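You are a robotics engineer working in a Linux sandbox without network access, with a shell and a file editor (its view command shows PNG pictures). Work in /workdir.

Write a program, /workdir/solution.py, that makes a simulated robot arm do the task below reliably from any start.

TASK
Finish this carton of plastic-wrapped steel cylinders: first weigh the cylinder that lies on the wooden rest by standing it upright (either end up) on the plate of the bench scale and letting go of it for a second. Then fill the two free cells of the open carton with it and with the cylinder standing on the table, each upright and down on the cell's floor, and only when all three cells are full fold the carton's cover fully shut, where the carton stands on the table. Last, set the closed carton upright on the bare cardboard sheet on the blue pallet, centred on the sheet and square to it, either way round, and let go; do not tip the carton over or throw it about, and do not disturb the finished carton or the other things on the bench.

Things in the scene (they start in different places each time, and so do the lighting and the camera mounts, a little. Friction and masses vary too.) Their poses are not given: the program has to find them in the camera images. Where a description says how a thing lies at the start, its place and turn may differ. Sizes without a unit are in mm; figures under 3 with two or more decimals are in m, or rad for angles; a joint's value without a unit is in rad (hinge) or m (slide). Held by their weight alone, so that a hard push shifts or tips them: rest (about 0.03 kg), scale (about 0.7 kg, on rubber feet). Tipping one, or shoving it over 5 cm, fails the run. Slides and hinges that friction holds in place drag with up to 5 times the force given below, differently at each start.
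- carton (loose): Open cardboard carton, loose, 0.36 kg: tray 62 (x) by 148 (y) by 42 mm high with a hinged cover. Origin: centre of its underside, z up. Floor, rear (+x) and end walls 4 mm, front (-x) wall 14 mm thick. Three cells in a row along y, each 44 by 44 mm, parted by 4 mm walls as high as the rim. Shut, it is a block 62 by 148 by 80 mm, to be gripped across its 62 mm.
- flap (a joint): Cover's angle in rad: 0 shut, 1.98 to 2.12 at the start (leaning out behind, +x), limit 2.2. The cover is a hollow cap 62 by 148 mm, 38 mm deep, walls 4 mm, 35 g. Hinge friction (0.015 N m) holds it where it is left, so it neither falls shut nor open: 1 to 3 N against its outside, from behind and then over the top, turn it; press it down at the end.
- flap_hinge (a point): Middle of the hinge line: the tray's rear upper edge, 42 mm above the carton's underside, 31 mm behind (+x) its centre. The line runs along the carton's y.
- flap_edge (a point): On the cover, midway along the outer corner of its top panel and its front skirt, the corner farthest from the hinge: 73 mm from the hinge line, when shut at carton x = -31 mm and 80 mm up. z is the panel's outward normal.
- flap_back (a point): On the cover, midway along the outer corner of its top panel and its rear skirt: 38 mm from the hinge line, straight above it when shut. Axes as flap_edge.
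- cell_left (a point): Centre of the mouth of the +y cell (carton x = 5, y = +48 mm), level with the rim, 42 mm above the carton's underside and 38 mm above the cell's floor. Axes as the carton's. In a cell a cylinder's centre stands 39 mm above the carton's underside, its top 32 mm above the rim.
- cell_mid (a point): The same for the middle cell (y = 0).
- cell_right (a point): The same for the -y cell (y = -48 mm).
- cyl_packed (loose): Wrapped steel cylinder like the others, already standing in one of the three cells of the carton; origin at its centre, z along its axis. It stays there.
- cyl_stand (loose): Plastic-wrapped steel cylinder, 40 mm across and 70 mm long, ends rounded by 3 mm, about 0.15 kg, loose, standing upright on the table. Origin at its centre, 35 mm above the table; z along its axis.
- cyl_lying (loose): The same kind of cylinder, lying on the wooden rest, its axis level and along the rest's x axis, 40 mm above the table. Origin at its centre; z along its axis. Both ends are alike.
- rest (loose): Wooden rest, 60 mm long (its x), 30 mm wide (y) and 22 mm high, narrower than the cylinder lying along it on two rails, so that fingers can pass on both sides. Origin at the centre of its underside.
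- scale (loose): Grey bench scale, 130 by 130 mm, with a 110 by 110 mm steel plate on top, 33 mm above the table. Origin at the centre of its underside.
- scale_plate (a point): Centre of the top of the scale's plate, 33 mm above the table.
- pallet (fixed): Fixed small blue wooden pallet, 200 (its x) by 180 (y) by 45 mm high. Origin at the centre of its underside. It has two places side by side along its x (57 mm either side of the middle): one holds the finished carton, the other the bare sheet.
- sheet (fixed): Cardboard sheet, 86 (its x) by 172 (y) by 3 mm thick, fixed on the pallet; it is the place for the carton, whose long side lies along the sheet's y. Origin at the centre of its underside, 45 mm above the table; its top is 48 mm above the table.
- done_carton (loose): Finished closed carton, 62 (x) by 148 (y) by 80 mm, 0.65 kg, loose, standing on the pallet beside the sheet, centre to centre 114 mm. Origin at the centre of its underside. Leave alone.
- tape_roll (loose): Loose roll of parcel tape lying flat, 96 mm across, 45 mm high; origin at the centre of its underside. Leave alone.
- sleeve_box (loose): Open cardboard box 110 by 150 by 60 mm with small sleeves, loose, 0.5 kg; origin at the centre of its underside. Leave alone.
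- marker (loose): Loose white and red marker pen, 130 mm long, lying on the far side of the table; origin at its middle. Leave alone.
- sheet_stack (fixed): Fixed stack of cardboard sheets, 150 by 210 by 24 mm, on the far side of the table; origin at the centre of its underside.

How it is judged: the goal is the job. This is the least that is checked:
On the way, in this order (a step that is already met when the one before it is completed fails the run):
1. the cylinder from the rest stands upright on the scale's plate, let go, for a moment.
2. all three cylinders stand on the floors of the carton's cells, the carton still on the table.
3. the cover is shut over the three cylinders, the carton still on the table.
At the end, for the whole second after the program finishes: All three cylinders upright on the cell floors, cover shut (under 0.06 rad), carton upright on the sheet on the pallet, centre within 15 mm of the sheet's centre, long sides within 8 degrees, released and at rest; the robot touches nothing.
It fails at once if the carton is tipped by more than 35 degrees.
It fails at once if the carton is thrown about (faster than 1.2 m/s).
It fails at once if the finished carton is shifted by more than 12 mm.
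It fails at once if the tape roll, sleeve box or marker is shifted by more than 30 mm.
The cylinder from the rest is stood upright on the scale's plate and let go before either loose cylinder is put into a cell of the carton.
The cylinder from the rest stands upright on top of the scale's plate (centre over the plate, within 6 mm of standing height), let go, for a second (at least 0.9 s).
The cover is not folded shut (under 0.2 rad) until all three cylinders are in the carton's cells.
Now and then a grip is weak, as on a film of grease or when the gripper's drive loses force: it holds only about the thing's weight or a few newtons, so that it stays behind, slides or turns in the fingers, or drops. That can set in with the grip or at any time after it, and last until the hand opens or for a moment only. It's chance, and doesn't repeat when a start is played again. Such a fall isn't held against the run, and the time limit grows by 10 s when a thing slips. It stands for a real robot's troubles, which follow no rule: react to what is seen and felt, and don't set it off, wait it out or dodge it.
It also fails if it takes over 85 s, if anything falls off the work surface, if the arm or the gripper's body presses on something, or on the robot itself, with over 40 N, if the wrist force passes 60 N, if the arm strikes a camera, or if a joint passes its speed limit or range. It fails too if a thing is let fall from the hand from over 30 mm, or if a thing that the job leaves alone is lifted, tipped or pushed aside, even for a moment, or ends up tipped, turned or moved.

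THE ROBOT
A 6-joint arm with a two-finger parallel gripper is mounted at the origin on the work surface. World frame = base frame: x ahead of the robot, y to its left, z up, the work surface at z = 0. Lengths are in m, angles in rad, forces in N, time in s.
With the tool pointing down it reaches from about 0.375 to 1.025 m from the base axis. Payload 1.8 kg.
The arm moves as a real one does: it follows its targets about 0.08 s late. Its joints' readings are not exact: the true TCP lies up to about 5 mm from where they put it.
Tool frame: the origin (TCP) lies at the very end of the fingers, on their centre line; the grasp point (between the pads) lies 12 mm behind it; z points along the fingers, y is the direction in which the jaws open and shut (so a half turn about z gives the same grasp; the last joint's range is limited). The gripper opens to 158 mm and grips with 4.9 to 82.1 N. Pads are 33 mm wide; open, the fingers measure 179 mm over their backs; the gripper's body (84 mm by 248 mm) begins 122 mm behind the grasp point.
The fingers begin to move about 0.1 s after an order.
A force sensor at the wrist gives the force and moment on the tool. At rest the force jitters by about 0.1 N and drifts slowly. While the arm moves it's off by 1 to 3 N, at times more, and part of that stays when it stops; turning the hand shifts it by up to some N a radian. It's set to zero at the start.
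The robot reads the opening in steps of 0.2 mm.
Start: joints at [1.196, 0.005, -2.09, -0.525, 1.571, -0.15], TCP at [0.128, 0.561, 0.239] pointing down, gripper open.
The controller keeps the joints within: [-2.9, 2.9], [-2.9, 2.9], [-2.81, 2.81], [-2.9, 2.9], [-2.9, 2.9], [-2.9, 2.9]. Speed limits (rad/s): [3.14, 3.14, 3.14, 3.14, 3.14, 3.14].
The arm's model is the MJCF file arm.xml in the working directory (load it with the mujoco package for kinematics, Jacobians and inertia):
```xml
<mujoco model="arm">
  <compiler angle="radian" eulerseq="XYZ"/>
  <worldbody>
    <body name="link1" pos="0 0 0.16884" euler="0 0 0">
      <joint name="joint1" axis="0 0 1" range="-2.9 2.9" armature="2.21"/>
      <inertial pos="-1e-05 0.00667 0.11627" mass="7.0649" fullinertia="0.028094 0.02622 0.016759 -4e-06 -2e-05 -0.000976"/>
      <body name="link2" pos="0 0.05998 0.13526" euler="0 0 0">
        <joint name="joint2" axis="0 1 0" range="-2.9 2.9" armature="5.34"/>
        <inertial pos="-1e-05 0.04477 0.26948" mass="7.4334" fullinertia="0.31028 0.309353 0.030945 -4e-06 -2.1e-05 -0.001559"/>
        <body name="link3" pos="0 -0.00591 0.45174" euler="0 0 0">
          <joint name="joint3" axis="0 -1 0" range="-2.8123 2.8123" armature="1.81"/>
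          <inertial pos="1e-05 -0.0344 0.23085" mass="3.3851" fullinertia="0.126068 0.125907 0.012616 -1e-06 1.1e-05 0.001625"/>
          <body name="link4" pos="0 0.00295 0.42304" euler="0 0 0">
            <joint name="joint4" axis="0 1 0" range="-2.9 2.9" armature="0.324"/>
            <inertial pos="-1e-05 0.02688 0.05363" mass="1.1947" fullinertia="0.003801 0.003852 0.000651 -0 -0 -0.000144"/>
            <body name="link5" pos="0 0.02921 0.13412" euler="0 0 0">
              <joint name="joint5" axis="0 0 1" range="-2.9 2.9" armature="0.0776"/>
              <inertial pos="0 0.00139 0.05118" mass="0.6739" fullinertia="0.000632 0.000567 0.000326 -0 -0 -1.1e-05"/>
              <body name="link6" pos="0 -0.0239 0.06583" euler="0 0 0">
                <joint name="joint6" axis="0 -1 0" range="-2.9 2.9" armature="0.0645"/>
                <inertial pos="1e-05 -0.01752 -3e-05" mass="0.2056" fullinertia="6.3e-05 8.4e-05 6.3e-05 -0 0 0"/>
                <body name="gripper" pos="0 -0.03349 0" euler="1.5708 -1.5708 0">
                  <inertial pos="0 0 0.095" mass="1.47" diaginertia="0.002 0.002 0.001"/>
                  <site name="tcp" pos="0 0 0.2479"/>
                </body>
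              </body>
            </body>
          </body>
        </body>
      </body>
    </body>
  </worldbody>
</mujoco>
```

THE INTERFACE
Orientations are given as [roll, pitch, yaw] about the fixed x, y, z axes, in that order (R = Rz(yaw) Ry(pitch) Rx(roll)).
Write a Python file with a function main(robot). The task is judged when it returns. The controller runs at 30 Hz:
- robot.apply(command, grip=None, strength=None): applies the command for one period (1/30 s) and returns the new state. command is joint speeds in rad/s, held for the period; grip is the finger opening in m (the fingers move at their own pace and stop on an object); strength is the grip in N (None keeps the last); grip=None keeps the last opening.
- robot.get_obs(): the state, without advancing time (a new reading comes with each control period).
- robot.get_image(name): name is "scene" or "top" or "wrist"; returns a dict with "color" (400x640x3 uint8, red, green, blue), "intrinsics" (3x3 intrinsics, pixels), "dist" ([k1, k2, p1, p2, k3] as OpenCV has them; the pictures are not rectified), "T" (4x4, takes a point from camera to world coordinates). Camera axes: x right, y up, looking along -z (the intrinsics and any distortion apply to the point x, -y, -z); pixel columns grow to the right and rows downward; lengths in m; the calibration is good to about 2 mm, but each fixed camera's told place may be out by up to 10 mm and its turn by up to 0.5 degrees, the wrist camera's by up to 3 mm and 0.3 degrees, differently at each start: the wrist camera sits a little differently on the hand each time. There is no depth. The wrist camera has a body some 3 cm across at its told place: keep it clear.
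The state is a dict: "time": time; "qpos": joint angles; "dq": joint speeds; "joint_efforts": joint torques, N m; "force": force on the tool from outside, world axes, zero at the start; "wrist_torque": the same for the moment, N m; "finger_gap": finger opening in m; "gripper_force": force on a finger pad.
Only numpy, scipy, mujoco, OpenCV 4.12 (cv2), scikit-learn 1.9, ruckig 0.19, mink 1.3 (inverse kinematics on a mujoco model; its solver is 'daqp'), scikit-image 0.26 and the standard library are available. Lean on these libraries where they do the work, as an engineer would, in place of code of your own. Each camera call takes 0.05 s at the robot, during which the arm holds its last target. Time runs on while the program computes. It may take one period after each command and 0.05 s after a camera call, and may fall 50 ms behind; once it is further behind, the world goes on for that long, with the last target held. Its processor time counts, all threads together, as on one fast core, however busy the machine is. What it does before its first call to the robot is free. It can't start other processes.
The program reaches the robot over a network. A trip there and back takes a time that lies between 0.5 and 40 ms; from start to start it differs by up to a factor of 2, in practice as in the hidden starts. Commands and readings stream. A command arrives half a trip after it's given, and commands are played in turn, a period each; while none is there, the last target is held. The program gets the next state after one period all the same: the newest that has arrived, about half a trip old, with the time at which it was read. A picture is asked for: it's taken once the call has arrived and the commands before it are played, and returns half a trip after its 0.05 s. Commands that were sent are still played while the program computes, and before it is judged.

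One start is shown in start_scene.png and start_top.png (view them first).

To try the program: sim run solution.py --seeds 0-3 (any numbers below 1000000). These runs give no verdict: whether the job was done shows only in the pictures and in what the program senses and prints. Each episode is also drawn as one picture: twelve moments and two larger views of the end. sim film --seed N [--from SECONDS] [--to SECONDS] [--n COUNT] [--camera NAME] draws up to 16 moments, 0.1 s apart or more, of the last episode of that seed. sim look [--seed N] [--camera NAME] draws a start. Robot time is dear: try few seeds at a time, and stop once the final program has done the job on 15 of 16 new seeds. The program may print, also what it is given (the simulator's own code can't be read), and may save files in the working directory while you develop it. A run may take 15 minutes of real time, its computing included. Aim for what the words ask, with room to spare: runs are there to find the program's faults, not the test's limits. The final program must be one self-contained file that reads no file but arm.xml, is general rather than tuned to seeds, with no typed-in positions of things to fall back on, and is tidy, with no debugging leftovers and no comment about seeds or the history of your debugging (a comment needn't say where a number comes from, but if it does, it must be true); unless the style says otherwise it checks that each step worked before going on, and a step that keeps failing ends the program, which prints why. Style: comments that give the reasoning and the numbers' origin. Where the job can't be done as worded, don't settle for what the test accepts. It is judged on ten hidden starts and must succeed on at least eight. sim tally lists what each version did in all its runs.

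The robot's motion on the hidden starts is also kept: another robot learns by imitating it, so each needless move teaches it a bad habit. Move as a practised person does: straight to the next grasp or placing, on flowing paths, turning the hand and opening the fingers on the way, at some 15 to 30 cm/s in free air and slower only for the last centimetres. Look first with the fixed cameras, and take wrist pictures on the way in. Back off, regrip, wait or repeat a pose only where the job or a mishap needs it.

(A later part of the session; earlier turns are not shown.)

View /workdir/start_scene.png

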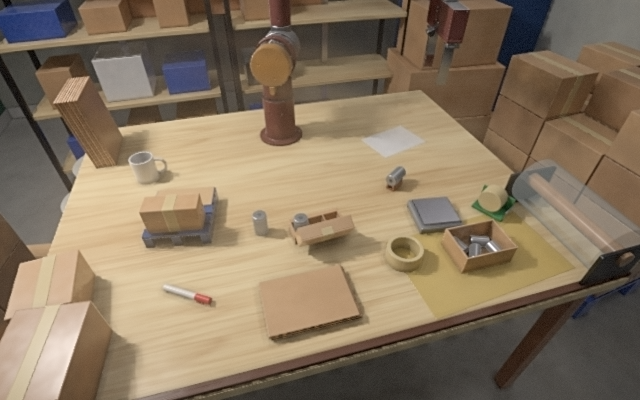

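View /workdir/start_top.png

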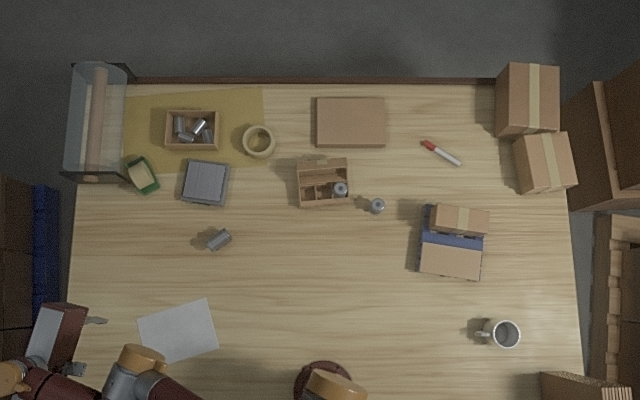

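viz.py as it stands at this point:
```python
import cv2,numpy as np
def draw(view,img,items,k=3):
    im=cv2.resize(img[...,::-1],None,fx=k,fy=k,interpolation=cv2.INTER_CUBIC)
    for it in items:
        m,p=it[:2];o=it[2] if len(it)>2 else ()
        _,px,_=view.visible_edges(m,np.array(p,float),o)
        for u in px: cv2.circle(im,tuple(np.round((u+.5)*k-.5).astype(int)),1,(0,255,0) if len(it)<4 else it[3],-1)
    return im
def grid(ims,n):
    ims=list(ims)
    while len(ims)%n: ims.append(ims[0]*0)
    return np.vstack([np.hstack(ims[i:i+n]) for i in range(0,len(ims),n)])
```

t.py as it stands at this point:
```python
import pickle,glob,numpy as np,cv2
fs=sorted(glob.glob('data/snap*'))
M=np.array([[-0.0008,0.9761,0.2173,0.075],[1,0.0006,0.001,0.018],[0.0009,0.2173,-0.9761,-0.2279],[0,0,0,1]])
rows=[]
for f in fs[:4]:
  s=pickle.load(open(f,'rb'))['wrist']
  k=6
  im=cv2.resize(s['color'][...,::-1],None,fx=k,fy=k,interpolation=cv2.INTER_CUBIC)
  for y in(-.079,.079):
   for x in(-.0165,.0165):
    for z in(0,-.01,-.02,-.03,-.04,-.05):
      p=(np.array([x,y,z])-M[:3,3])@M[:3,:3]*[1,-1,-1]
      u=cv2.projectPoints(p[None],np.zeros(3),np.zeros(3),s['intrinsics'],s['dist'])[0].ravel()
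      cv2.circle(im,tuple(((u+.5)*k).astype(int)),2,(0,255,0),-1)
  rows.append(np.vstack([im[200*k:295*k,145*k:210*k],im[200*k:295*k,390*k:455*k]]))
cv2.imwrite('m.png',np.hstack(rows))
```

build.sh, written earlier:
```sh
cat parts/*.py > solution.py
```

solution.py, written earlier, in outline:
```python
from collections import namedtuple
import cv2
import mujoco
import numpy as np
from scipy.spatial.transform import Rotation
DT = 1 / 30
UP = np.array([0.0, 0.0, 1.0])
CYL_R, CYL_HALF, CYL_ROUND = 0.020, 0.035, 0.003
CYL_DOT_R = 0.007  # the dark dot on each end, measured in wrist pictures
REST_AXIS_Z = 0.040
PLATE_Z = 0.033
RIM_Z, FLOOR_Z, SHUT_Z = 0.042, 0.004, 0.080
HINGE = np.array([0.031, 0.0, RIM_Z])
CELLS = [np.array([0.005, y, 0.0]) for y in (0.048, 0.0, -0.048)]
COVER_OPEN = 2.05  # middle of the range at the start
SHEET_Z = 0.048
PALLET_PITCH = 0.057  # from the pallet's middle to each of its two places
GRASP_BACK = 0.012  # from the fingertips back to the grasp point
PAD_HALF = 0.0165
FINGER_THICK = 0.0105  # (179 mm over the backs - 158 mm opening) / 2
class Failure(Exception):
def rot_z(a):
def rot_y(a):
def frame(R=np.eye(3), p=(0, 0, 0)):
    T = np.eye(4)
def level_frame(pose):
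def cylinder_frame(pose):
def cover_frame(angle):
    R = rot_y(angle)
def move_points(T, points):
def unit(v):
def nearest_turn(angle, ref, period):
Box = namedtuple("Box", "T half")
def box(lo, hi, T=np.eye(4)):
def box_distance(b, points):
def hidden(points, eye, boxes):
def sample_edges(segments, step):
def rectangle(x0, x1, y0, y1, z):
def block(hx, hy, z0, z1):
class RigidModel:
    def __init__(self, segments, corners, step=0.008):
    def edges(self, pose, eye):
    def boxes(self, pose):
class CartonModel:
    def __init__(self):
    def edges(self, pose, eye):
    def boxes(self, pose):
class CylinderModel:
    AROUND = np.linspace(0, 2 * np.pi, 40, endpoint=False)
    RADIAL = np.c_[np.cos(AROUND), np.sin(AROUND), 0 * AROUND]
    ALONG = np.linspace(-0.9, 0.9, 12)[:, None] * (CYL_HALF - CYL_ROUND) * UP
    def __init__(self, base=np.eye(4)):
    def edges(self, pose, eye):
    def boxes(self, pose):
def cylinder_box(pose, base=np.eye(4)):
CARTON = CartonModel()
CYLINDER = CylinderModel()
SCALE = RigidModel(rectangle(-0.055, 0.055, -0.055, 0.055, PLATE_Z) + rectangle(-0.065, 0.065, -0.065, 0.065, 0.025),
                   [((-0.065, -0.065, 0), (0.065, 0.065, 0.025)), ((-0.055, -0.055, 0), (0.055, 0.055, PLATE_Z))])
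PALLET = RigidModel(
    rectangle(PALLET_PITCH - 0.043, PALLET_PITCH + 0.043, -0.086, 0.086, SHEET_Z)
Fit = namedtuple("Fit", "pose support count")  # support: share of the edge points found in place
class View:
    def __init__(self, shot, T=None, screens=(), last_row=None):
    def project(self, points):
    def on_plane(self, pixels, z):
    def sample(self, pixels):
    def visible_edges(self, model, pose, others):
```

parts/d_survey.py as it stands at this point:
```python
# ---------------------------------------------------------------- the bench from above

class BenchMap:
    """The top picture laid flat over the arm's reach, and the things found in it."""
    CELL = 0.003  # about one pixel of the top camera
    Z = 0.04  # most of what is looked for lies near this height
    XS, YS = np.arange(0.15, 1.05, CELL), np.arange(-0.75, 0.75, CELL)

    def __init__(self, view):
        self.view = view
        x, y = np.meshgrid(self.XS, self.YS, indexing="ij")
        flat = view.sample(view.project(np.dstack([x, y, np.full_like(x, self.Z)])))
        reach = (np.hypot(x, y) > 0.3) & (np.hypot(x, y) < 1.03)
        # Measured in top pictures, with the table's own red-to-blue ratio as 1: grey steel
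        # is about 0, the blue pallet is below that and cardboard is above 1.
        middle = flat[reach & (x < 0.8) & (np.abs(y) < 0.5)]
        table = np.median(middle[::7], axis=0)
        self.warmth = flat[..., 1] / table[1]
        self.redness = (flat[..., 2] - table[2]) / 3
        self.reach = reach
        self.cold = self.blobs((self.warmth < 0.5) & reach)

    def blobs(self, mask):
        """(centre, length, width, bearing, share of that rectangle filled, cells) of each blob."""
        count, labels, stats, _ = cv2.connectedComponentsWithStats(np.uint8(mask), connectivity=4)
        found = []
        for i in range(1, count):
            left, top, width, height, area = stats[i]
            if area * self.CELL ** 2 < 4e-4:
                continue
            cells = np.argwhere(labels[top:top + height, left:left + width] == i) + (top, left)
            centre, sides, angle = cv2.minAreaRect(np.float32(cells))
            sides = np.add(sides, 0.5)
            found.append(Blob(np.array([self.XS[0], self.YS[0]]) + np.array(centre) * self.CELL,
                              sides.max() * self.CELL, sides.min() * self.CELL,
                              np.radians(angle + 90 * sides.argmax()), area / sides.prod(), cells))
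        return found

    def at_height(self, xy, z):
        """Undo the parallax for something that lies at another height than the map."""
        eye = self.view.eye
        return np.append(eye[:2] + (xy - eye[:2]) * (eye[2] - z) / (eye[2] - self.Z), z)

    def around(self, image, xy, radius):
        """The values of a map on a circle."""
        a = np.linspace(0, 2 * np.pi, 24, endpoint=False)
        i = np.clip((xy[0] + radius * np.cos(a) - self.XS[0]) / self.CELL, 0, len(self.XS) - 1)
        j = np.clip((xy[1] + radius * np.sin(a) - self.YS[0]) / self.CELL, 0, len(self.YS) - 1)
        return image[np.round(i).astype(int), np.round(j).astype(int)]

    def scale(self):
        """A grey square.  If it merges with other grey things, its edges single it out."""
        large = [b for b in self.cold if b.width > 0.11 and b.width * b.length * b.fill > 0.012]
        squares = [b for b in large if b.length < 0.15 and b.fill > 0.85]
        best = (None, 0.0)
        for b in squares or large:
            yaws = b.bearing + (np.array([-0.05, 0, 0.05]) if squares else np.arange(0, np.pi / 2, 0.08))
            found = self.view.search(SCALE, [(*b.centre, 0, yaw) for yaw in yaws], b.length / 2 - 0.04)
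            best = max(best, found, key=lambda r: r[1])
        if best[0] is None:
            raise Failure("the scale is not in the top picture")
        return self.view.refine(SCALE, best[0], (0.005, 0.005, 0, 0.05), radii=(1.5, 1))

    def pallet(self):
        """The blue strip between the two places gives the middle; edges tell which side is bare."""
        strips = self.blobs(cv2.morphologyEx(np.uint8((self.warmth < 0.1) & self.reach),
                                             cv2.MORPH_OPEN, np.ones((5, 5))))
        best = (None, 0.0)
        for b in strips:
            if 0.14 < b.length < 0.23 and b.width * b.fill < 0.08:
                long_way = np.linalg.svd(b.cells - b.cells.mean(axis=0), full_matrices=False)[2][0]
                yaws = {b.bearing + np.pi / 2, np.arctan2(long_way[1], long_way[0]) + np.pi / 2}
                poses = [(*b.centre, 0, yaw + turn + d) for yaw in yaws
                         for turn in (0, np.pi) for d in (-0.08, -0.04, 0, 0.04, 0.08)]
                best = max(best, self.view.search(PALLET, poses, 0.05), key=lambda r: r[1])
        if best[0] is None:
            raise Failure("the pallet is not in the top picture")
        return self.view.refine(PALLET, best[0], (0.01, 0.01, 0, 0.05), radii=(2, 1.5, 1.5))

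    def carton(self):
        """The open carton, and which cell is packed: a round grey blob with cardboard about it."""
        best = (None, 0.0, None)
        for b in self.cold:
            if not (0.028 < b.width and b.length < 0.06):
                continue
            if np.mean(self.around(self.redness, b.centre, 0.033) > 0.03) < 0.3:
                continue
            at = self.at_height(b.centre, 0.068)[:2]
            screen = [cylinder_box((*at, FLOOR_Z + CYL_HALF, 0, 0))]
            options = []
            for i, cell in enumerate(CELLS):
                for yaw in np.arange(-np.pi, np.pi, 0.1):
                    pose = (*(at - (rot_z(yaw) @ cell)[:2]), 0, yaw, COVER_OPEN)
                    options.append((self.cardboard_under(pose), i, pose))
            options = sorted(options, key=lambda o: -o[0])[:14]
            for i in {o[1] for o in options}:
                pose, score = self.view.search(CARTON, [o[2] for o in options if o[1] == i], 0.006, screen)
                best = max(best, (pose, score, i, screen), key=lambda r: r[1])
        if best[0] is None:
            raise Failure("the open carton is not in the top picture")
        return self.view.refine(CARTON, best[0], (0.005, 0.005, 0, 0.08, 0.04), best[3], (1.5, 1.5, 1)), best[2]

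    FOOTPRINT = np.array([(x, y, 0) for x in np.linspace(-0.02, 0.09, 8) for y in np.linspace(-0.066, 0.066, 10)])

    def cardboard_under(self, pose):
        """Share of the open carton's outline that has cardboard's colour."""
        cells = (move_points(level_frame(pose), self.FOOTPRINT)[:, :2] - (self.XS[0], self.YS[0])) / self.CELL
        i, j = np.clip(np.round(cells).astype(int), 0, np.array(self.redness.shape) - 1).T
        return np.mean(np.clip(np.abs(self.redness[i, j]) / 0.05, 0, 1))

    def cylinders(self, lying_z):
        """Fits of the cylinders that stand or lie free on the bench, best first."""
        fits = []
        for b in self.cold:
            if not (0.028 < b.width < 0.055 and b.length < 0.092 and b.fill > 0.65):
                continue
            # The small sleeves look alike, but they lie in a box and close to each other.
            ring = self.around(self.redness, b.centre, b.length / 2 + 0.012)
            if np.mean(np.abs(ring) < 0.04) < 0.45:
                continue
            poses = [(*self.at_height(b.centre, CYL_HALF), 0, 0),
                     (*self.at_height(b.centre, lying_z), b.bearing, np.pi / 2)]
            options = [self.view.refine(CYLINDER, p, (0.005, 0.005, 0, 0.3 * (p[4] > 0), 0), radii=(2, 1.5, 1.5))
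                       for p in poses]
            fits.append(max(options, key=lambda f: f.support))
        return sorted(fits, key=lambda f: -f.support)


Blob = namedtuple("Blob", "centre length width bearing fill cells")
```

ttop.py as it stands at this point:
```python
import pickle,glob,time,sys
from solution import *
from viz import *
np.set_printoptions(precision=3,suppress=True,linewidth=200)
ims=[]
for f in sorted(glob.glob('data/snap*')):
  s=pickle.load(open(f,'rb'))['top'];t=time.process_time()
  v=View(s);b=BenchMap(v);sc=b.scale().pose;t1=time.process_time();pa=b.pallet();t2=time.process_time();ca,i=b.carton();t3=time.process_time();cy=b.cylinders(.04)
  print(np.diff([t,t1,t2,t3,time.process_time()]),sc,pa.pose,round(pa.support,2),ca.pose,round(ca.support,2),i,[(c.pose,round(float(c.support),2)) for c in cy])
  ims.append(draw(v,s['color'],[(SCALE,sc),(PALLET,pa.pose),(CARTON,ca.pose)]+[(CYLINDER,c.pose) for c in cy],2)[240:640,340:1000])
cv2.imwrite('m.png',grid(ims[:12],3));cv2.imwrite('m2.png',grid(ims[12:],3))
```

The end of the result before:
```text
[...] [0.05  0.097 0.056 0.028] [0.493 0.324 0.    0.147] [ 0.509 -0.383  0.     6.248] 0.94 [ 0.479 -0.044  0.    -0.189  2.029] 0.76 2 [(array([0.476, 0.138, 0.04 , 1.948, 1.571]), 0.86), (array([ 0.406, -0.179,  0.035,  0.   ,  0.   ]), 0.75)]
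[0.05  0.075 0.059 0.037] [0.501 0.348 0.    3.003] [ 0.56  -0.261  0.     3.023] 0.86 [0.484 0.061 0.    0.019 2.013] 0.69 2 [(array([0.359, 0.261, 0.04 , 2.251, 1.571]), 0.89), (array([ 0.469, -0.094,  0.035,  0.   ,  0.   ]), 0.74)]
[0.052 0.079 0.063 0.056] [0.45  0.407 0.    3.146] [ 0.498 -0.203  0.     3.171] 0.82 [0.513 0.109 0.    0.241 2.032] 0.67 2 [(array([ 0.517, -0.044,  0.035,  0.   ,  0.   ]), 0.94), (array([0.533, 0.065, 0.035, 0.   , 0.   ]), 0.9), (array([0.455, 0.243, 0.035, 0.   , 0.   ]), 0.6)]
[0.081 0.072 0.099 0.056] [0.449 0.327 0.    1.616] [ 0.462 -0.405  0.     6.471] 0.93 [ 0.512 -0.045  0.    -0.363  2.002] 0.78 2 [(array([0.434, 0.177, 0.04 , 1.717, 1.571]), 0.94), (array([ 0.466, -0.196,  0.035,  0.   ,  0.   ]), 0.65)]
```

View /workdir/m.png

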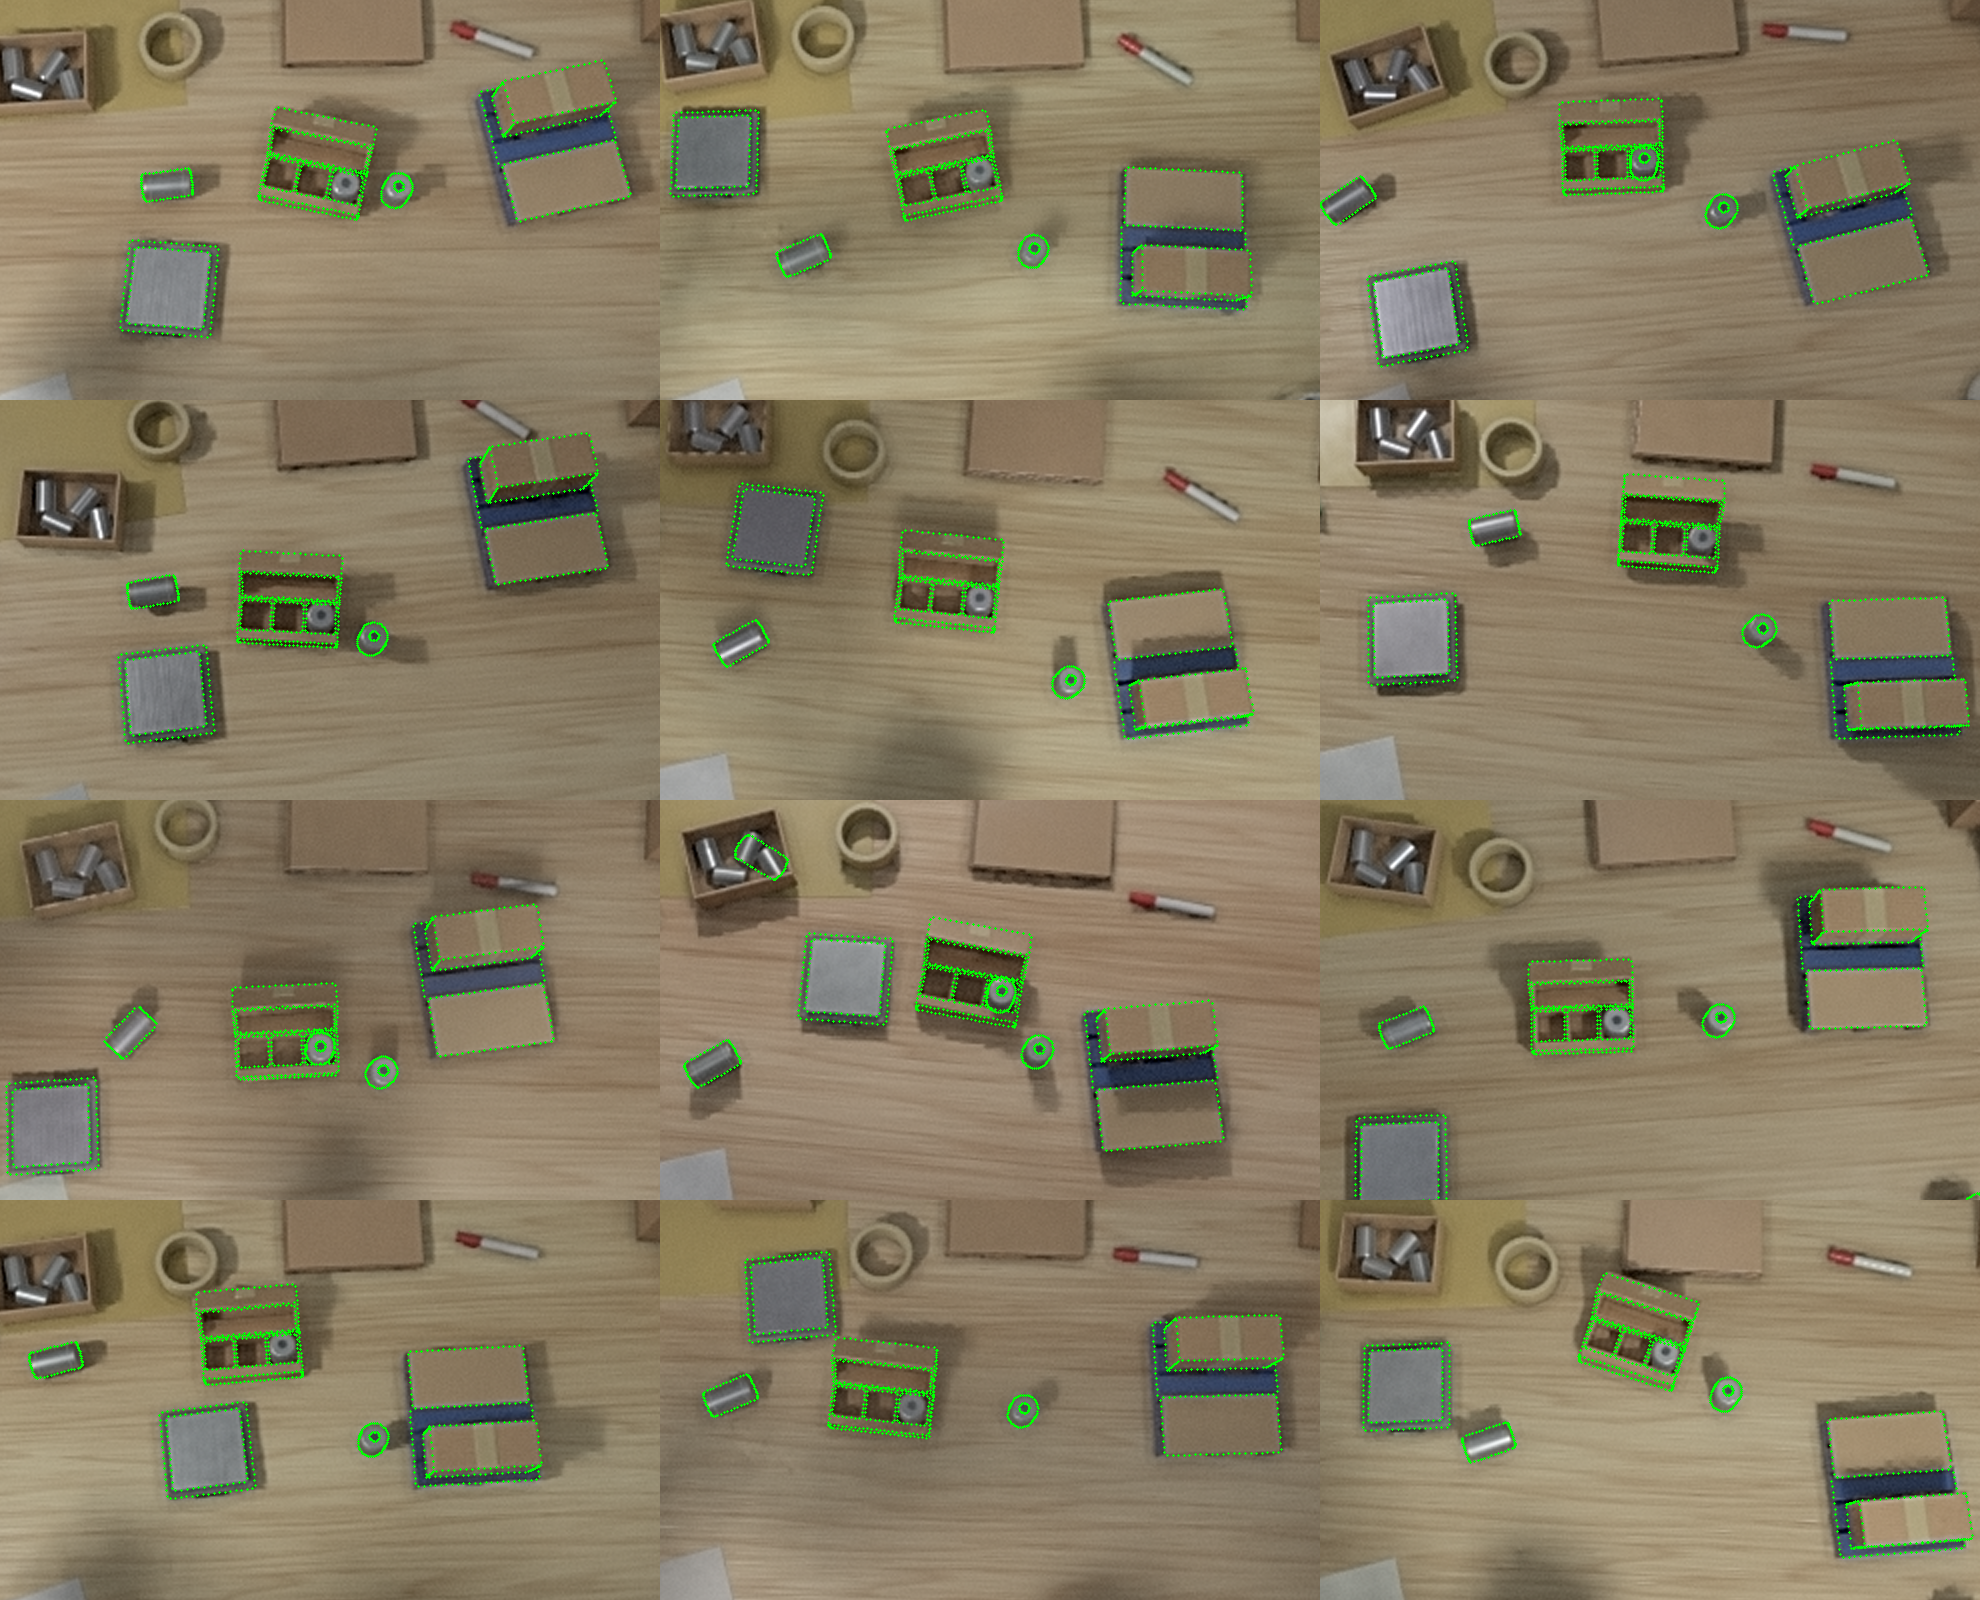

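```bash
cd /workdir; python - <<'E'
p='parts/d_survey.py';s=open(p).read()
a=s.index("    def cylinders(self");b=s.index("Blob = namedtuple")
s=s[:a]+'''    def cylinders(self, lying_z):
        """(score, pose) of everything that may be a cylinder standing or lying free, best first."""
        found = []
        for b in self.cold:
            if not (0.028 < b.width < 0.06 and b.length < 0.095):
                continue
            # The small sleeves look alike, but have their box about them and not bare table.
            radius = b.length / 2 + 0.012
            bare = np.mean((np.abs(self.around(self.redness, b.centre, radius)) < 0.04)
                           & (np.abs(self.around(self.warmth, b.centre, radius) - 1) < 0.3))
            long_way = np.linalg.svd(b.cells - b.cells.mean(axis=0), full_matrices=False)[2][0]
            poses = [(*self.at_height(b.centre, CYL_HALF), 0, 0),
                     (*self.at_height(b.centre, lying_z), np.arctan2(long_way[1], long_way[0]), np.pi / 2)]
            overlap, pose = max((self.overlap(b, pose), pose) for pose in poses)
            if overlap > 0.7:
                sigma = (0.002, 0.002, 0, 0.1 * (pose[4] > 0), 0)
                found.append((overlap + 0.3 * bare, self.view.refine(CYLINDER, pose, sigma, radii=(1.5, 1)).pose))
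        return sorted(found, key=lambda f: -f[0])

    def overlap(self, blob, pose):
        """Intersection over union of a blob and a cylinder's outline."""
        outline = self.view.on_plane(self.view.project(CYLINDER.edges(pose, self.view.eye)[0]), self.Z)
        hull = cv2.convexHull(np.float32((outline[:, :2] - (self.XS[0], self.YS[0])) / self.CELL))
        common = sum(cv2.pointPolygonTest(hull, (float(i), float(j)), False) >= 0 for i, j in blob.cells)
        return common / (cv2.contourArea(hull) + len(blob.cells) - common)


'''+s[b:]
open(p,'w').write(s)
E
sh build.sh; sed -i 's/print(np.diff.*/print([(round(float(a),2),p) for a,p in cy])/; s/(CYLINDER,c.pose)/(CYLINDER,c[1])/' ttop.py; python ttop.py
cat > tpad.py <<'E'
import pickle,glob,time,sys
from solution import *
from viz import *
from scipy.optimize import least_squares
np.set_printoptions(precision=2,suppress=True,linewidth=200)
m=mujoco.MjModel.from_xml_path('arm.xml');d=mujoco.MjData(m)
vs=[]
for f in sorted(glob.glob('data/snap*')):
  s=pickle.load(open(f,'rb'));d.qpos[:]=s['obs']['qpos'];mujoco.mj_forward(m,d)
  T=frame(d.site_xmat[0].reshape(3,3),d.site_xpos[0]);M=np.linalg.inv(T)@s['wrist']['T']
  vs.append((View(s['wrist'],M),s['wrist']['color']))
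def model(g):
  w,zt,zb,yf,yb=g;seg=[]
  for s in(1,-1):
    f,b=s*(.079+yf),s*(.079+yb)
    seg+=[((-w,f,zt),(w,f,zt)),((-w,f,zt),(-w,f,zb)),((w,b,zt),(w,b,zb)),((-w,b,zb),(w,b,zb))]
  return seg
class Mo(RigidModel):
  def __init__(s,g):
    s.points=np.vstack([np.add(a,np.outer(np.linspace(.15,.85,12),np.subtract(b,a))) for a,b in model(g)])
    s.tangents=np.vstack([np.tile(unit(np.subtract(b,a)),(12,1)) for a,b in model(g)]);s.corners=[]
g=np.array([.0148,-.001,-.043,.0005,.0025])
for it in range(3):
  mo=Mo(g);P=[];obs=[]
  for v,_ in vs:
    p,sc=v.search(mo,[(0,0,z,0) for z in(-.003,0,.003)],.007);f=v.refine(mo,p,(.003,.003,.003,.003),radii=(2,1.5,1.5));P.append(f.pose)
    if it==2:print(f.pose*1000,round(f.support,2),round(sc,2))
    i,px,n=v.visible_edges(mo,f.pose,())
    st=np.arange(-2.5,2.6,.25);pr=v.sample(px[:,None]+st[:,None]*n[:,None]);sl=np.linalg.norm(pr[:,4:]-pr[:,:-4],axis=2)
    obs.append((i,px+n*st[2:-2][sl.argmax(1)][:,None],n))
  def res(x):
    mo=Mo(x[:5]);r=[]
    for (v,_),(i,px,n),p in zip(vs,obs,x[5:].reshape(-1,4)):
      r+=[((v.project(mo.edges(p,0)[0][i])-px)*n).sum(1),p/[.0015,.0015,.0015,.003]]
    return np.concatenate(r+[[(x[3]-.0005)/.0001]])
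  o=least_squares(res,np.r_[g,np.ravel(P)],loss='soft_l1',f_scale=.5,x_scale=1e-3);g=o.x[:5];P=o.x[5:].reshape(-1,4)
  print('g',g*1000,P.mean(0)*1000,P.std(0)*1000,np.std(o.fun))
cv2.imwrite('m.png',grid([draw(v,c,[(Mo(g),p)],3)[590:900,440:1380] for (v,c),p in list(zip(vs,P))[6:16]],2))
E
python tpad.py
```

View /workdir/m.png

```text
[(1.11, array([ 0.534,  0.196,  0.04 , -1.488,  1.571])), (1.11, array([ 0.521, -0.142,  0.035,  0.   ,  0.   ])), (0.92, array([ 0.526, -0.066,  0.035,  0.   ,  0.   ]))]
[(1.18, array([ 0.424,  0.255,  0.04 , -1.228,  1.571])), (1.18, array([ 0.419, -0.08 ,  0.035,  0.   ,  0.   ])), (0.83, array([ 0.536, -0.006,  0.035,  0.   ,  0.   ]))]
[(1.15, array([ 0.467, -0.139,  0.035,  0.   ,  0.   ])), (1.12, array([0.53 , 0.408, 0.04 , 2.052, 1.571])), (0.94, array([ 0.55 , -0.032,  0.035,  0.   ,  0.   ]))]
[(1.1, array([0.542, 0.226, 0.04 , 1.645, 1.571])), (1.06, array([ 0.447, -0.095,  0.035,  0.   ,  0.   ])), (0.86, array([ 0.484, -0.02 ,  0.035,  0.   ,  0.   ]))]
[(1.16, array([ 0.391, -0.152,  0.035,  0.   ,  0.   ])), (1.16, array([0.414, 0.331, 0.04 , 2.162, 1.571])), (0.93, array([ 0.502, -0.014,  0.035,  0.   ,  0.   ]))]
[(1.17, array([ 0.581,  0.212,  0.04 , -1.265,  1.571])), (1.09, array([ 0.457, -0.194,  0.035,  0.   ,  0.   ])), (0.88, array([ 0.588, -0.099,  0.035,  0.   ,  0.   ]))]
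[(1.2, array([ 0.406, -0.127,  0.035,  0.   ,  0.   ])), (1.13, array([ 0.455,  0.24 ,  0.04 , -0.727,  1.571])), (1.05, array([ 0.438, -0.036,  0.035,  0.   ,  0.   ]))]
[(1.16, array([0.378, 0.365, 0.04 , 2.189, 1.571])), (1.14, array([ 0.44 , -0.101,  0.035,  0.   ,  0.   ])), (1.0, array([ 0.518, -0.041,  0.035,  0.   ,  0.   ])), (0.89, array([0.698, 0.337, 0.04 , 0.929, 1.571])), (0.77, array([0.68 , 0.402, 0.04 , 0.875, 1.571]))]
[(1.2, array([ 0.486,  0.31 ,  0.04 , -1.271,  1.571])), (1.13, array([ 0.466, -0.149,  0.035,  0.   ,  0.   ])), (0.98, array([0.472, 0.003, 0.035, 0.   , 0.   ]))]
[(1.16, array([ 0.454, -0.094,  0.035,  0.   ,  0.   ])), (0.99, array([0.594, 0.375, 0.04 , 1.73 , 1.571])), (0.74, array([0.598, 0.034, 0.035, 0.   , 0.   ]))]
[(1.18, array([ 0.469, -0.097,  0.035,  0.   ,  0.   ])), (1.15, array([0.48 , 0.337, 0.04 , 2.027, 1.571])), (0.93, array([0.469, 0.067, 0.035, 0.   , 0.   ]))]
[(1.17, array([0.422, 0.209, 0.04 , 1.93 , 1.571])), (1.11, array([ 0.511, -0.14 ,  0.035,  0.   ,  0.   ])), (0.87, array([ 0.567, -0.045,  0.035,  0.   ,  0.   ]))]
[(1.15, array([ 0.477, -0.157,  0.035,  0.   ,  0.   ])), (1.11, array([0.472, 0.378, 0.04 , 2.101, 1.571])), (0.85, array([0.532, 0.04 , 0.035, 0.   , 0.   ]))]
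[(1.11, array([ 0.43 ,  0.308,  0.04 , -0.881,  1.571])), (1.05, array([ 0.505, -0.217,  0.035,  0.   ,  0.   ])), (0.92, array([ 0.537, -0.001,  0.035,  0.   ,  0.   ]))]
[(1.06, array([ 0.456, -0.184,  0.035,  0.   ,  0.   ])), (1.05, array([ 0.359,  0.355,  0.04 , -0.639,  1.571])), (0.92, array([ 0.476, -0.058,  0.035,  0.   ,  0.   ]))]
[(1.21, array([ 0.435, -0.121,  0.035,  0.   ,  0.   ])), (1.2, array([ 0.462,  0.334,  0.04 , -1.391,  1.571])), (0.9, array([0.565, 0.112, 0.035, 0.   , 0.   ]))]
[(1.14, array([ 0.407, -0.18 ,  0.035,  0.   ,  0.   ])), (1.1, array([ 0.475,  0.138,  0.04 , -1.197,  1.571])), (0.85, array([ 0.478, -0.093,  0.035,  0.   ,  0.   ]))]
[(1.16, array([ 0.359,  0.262,  0.04 , -0.925,  1.571])), (1.09, array([ 0.47 , -0.094,  0.035,  0.   ,  0.   ])), (0.8, array([0.492, 0.016, 0.035, 0.   , 0.   ]))]
[(1.21, array([ 0.518, -0.044,  0.035,  0.   ,  0.   ])), (1.09, array([0.452, 0.241, 0.04 , 2.115, 1.571])), (1.04, array([0.534, 0.065, 0.035, 0.   , 0.   ])), (0.95, array([ 0.167, -0.463,  0.04 ,  1.639,  1.571]))]
[(1.04, array([ 0.468, -0.198,  0.035,  0.   ,  0.   ])), (0.84, array([ 0.502, -0.094,  0.035,  0.   ,  0.   ]))]
g [ 14.75  -3.13 -47.3    0.51   1.75] [ 0.37  0.11  0.2  -0.26] [1.16 1.22 1.27 1.65] 0.49178487687847794
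g [ 14.67  -3.1  -47.02   0.51   1.88] [ 0.33  0.08  0.2  -0.27] [1.16 1.23 1.25 1.62] 0.5092694601385147
[-1.3   0.99 -0.18 -1.45] 0.99 0.93
[-0.36 -1.81  0.34 -1.91] 1.0 0.9
[2.33 0.96 1.45 1.68] 1.0 0.94
[-1.37  0.78  1.38  0.3 ] 1.0 0.92
[ 1.57  0.27  3.   -1.82] 0.99 0.92
[ 0.12  0.13 -0.65  0.3 ] 0.79 0.96
[ 0.74  1.13 -1.43 -1.64] 1.0 0.9
[ 0.18 -0.42  0.17 -1.6 ] 0.95 0.96
[ 0.24 -0.5   0.23  0.41] 1.0 0.92
[ 0.77  1.58 -0.13 -0.9 ] 0.98 0.9
[-0.65 -1.8   2.35 -2.6 ] 1.0 0.91
[-1.75  1.6   2.17  0.3 ] 0.99 0.95
[ 2.02 -0.29 -1.13  0.83] 0.89 0.9
[ 0.85  1.99 -0.69 -0.1 ] 0.98 0.91
[ 1.31 -2.67 -1.23  1.39] 0.89 0.88
[-0.06  0.75  0.17  1.01] 0.96 0.91
[-0.62 -0.14 -0.75  1.43] 0.96 0.91
[ 2.43 -0.01 -1.31  0.12] 1.0 0.9
[-0.7   0.72 -1.08  0.92] 0.99 0.92
[ 0.32 -1.34  0.79 -0.59] 1.0 0.95
g [ 14.67  -3.1  -47.03   0.51   1.87] [ 0.34  0.08  0.19 -0.32] [1.17 1.22 1.25 1.56] 0.5126633893461483
```

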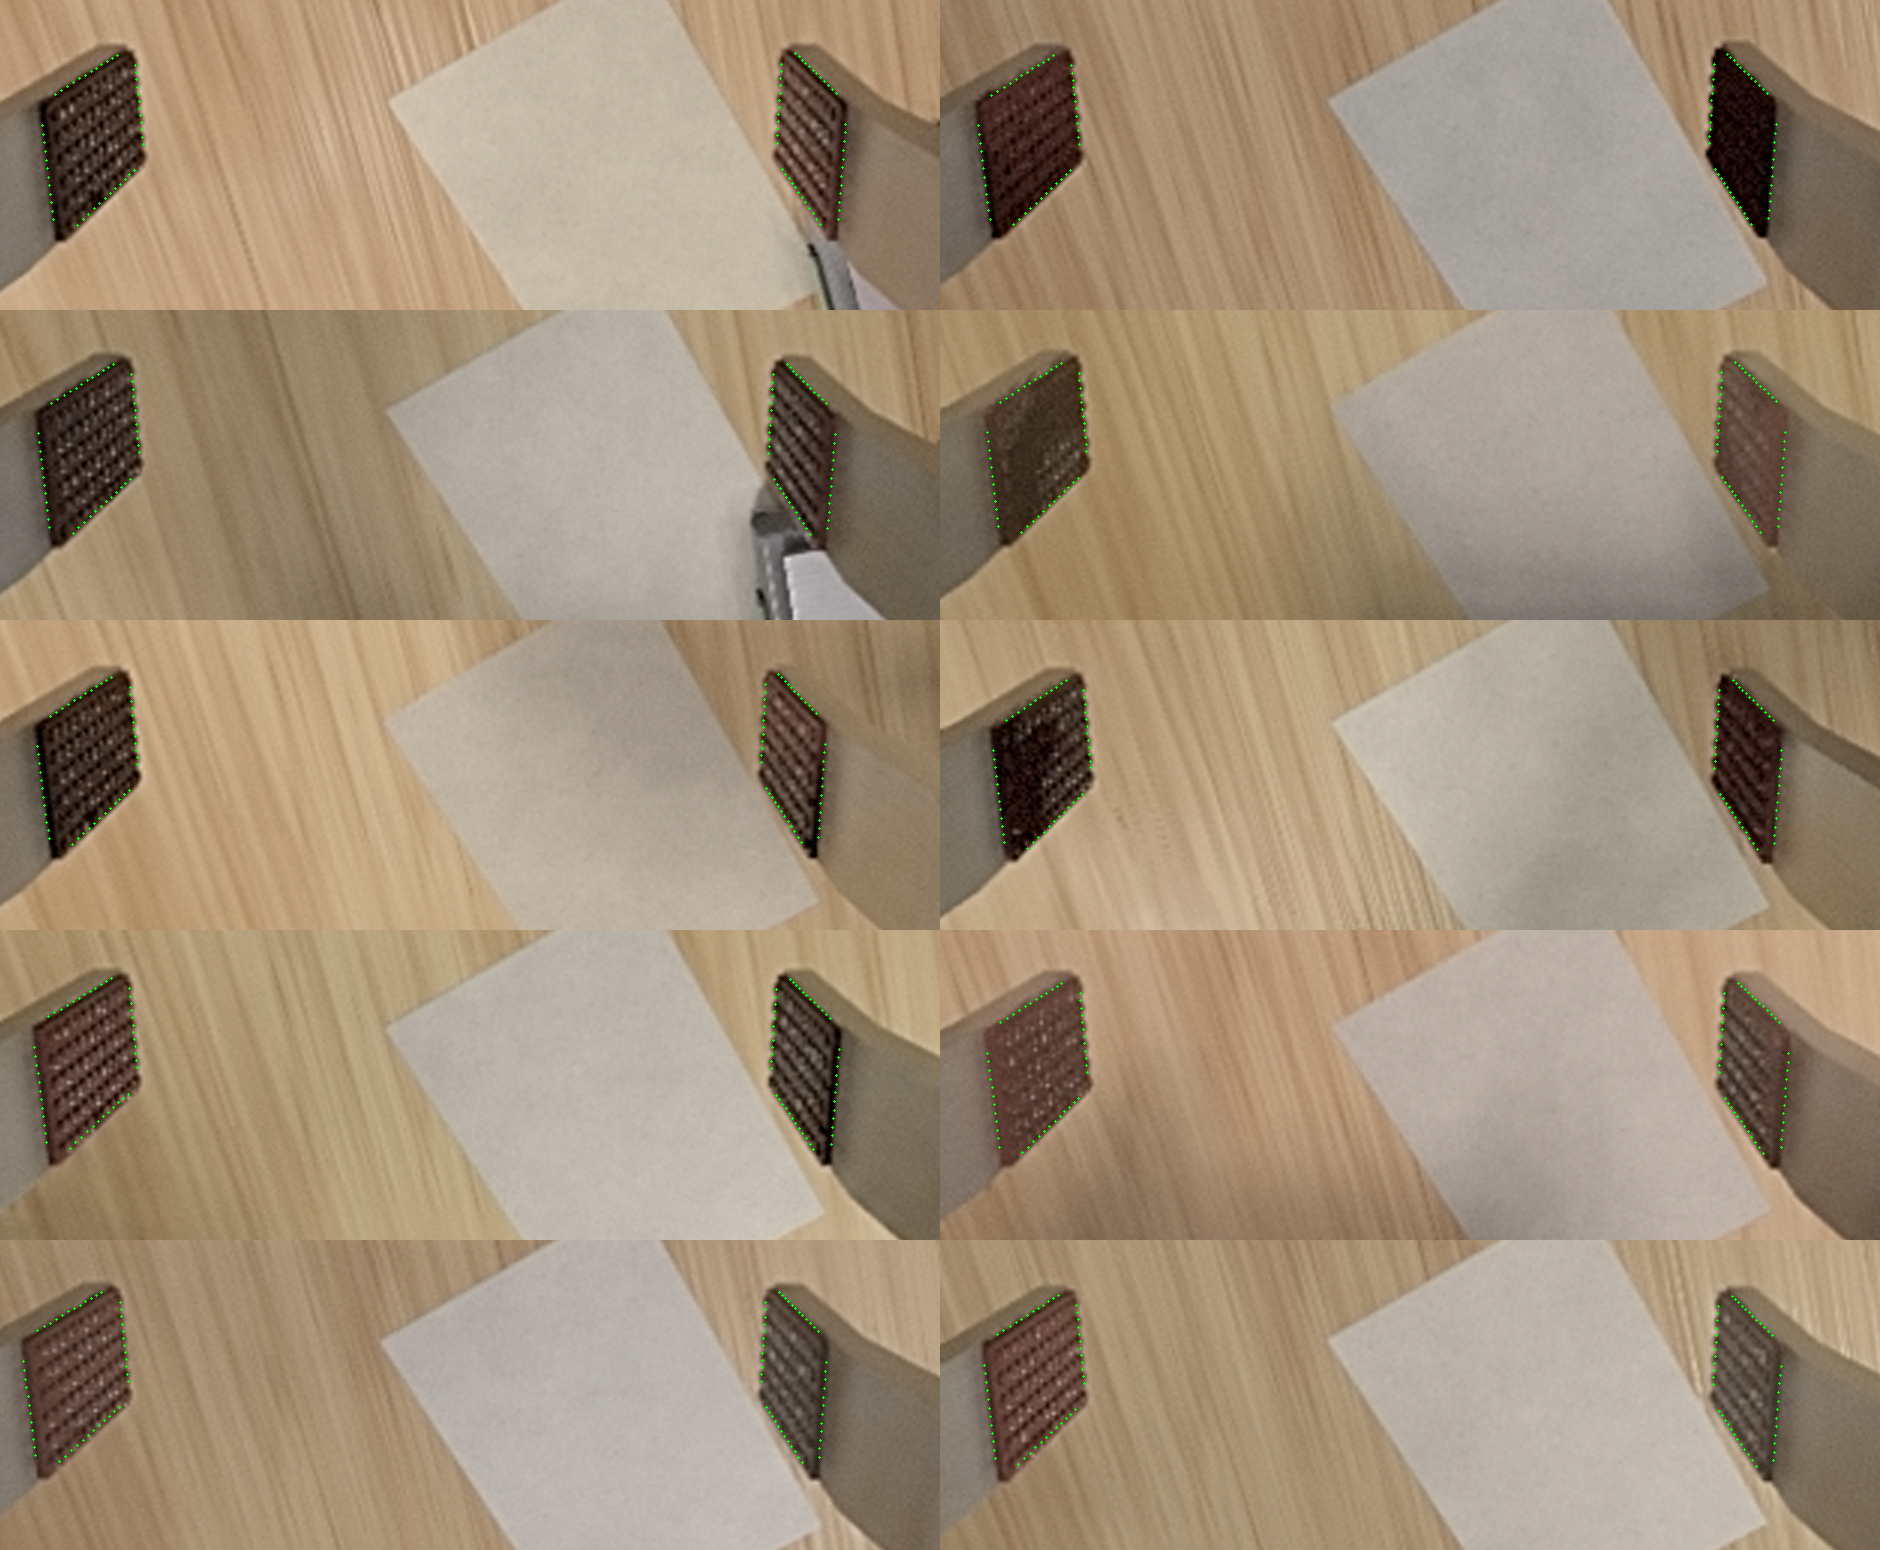

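```bash
cd /workdir; cat > t.py <<'E'
import pickle,glob
from solution import *
from viz import *
np.set_printoptions(precision=2,suppress=True,linewidth=200)
ims=[]
for f in sorted(glob.glob('data/snap*')):
  b=BenchMap(View(pickle.load(open(f,'rb'))['top']))
  print([(round(x.length,3),round(x.width,3),round(float(np.percentile(b.warmth[tuple(x.cells.T)],30)),2)) for x in b.cold if x.length<.1 and .33<x.centre[0]<.62 and abs(x.centre[1])<.45])
  ims.append(np.uint8(np.clip(b.warmth*128+64,0,255))[::-1,::-1])
cv2.imwrite('m.png',grid(ims[8:],3))
E
python t.py | sed 's/np.float64//g'
```

View /workdir/m.png

```text
[((0.044), (0.044), -0.05), ((0.04), (0.04), -0.08), ((0.074), (0.036), -0.07)]
[((0.074), (0.039), -0.05), ((0.044), (0.04), -0.07), ((0.044), (0.038), -0.09)]
[((0.046), (0.043), -0.08), ((0.074), (0.039), -0.08), ((0.04), (0.04), -0.12)]
[((0.04), (0.04), -0.09), ((0.04), (0.04), -0.1), ((0.07), (0.038), -0.08)]
[((0.044), (0.04), -0.07), ((0.073), (0.04), -0.07), ((0.04), (0.038), -0.1)]
[((0.04), (0.04), -0.03), ((0.071), (0.041), -0.02), ((0.043), (0.043), -0.06)]
[((0.04), (0.04), -0.02), ((0.044), (0.04), -0.04), ((0.069), (0.038), 0.02)]
[((0.072), (0.041), -0.01), ((0.042), (0.04), -0.03), ((0.044), (0.038), -0.06)]
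[((0.04), (0.04), -0.11), ((0.04), (0.04), -0.14), ((0.075), (0.04), -0.11)]
[((0.044), (0.04), -0.05), ((0.073), (0.035), -0.04), ((0.04), (0.04), -0.06)]
[((0.04), (0.04), -0.05), ((0.04), (0.04), -0.08), ((0.074), (0.038), -0.04)]
[((0.072), (0.039), -0.02), ((0.046), (0.038), -0.01), ((0.043), (0.04), -0.04)]
[((0.074), (0.038), -0.01), ((0.046), (0.04), -0.06), ((0.04), (0.038), -0.09)]
[((0.072), (0.038), -0.0), ((0.04), (0.04), -0.03), ((0.04), (0.04), -0.04)]
[((0.071), (0.034), 0.1), ((0.04), (0.04), 0.02), ((0.041), (0.039), 0.01)]
[((0.046), (0.04), -0.14), ((0.075), (0.04), -0.13), ((0.042), (0.042), -0.16)]
[((0.046), (0.038), -0.05), ((0.072), (0.037), -0.02), ((0.04), (0.04), -0.08)]
[((0.073), (0.039), -0.05), ((0.04), (0.038), -0.04), ((0.038), (0.038), -0.03)]
[((0.071), (0.038), -0.12), ((0.046), (0.04), -0.11), ((0.047), (0.042), -0.13)]
[((0.071), (0.03), 0.12), ((0.044), (0.038), -0.01), ((0.04), (0.04), -0.02)]
```

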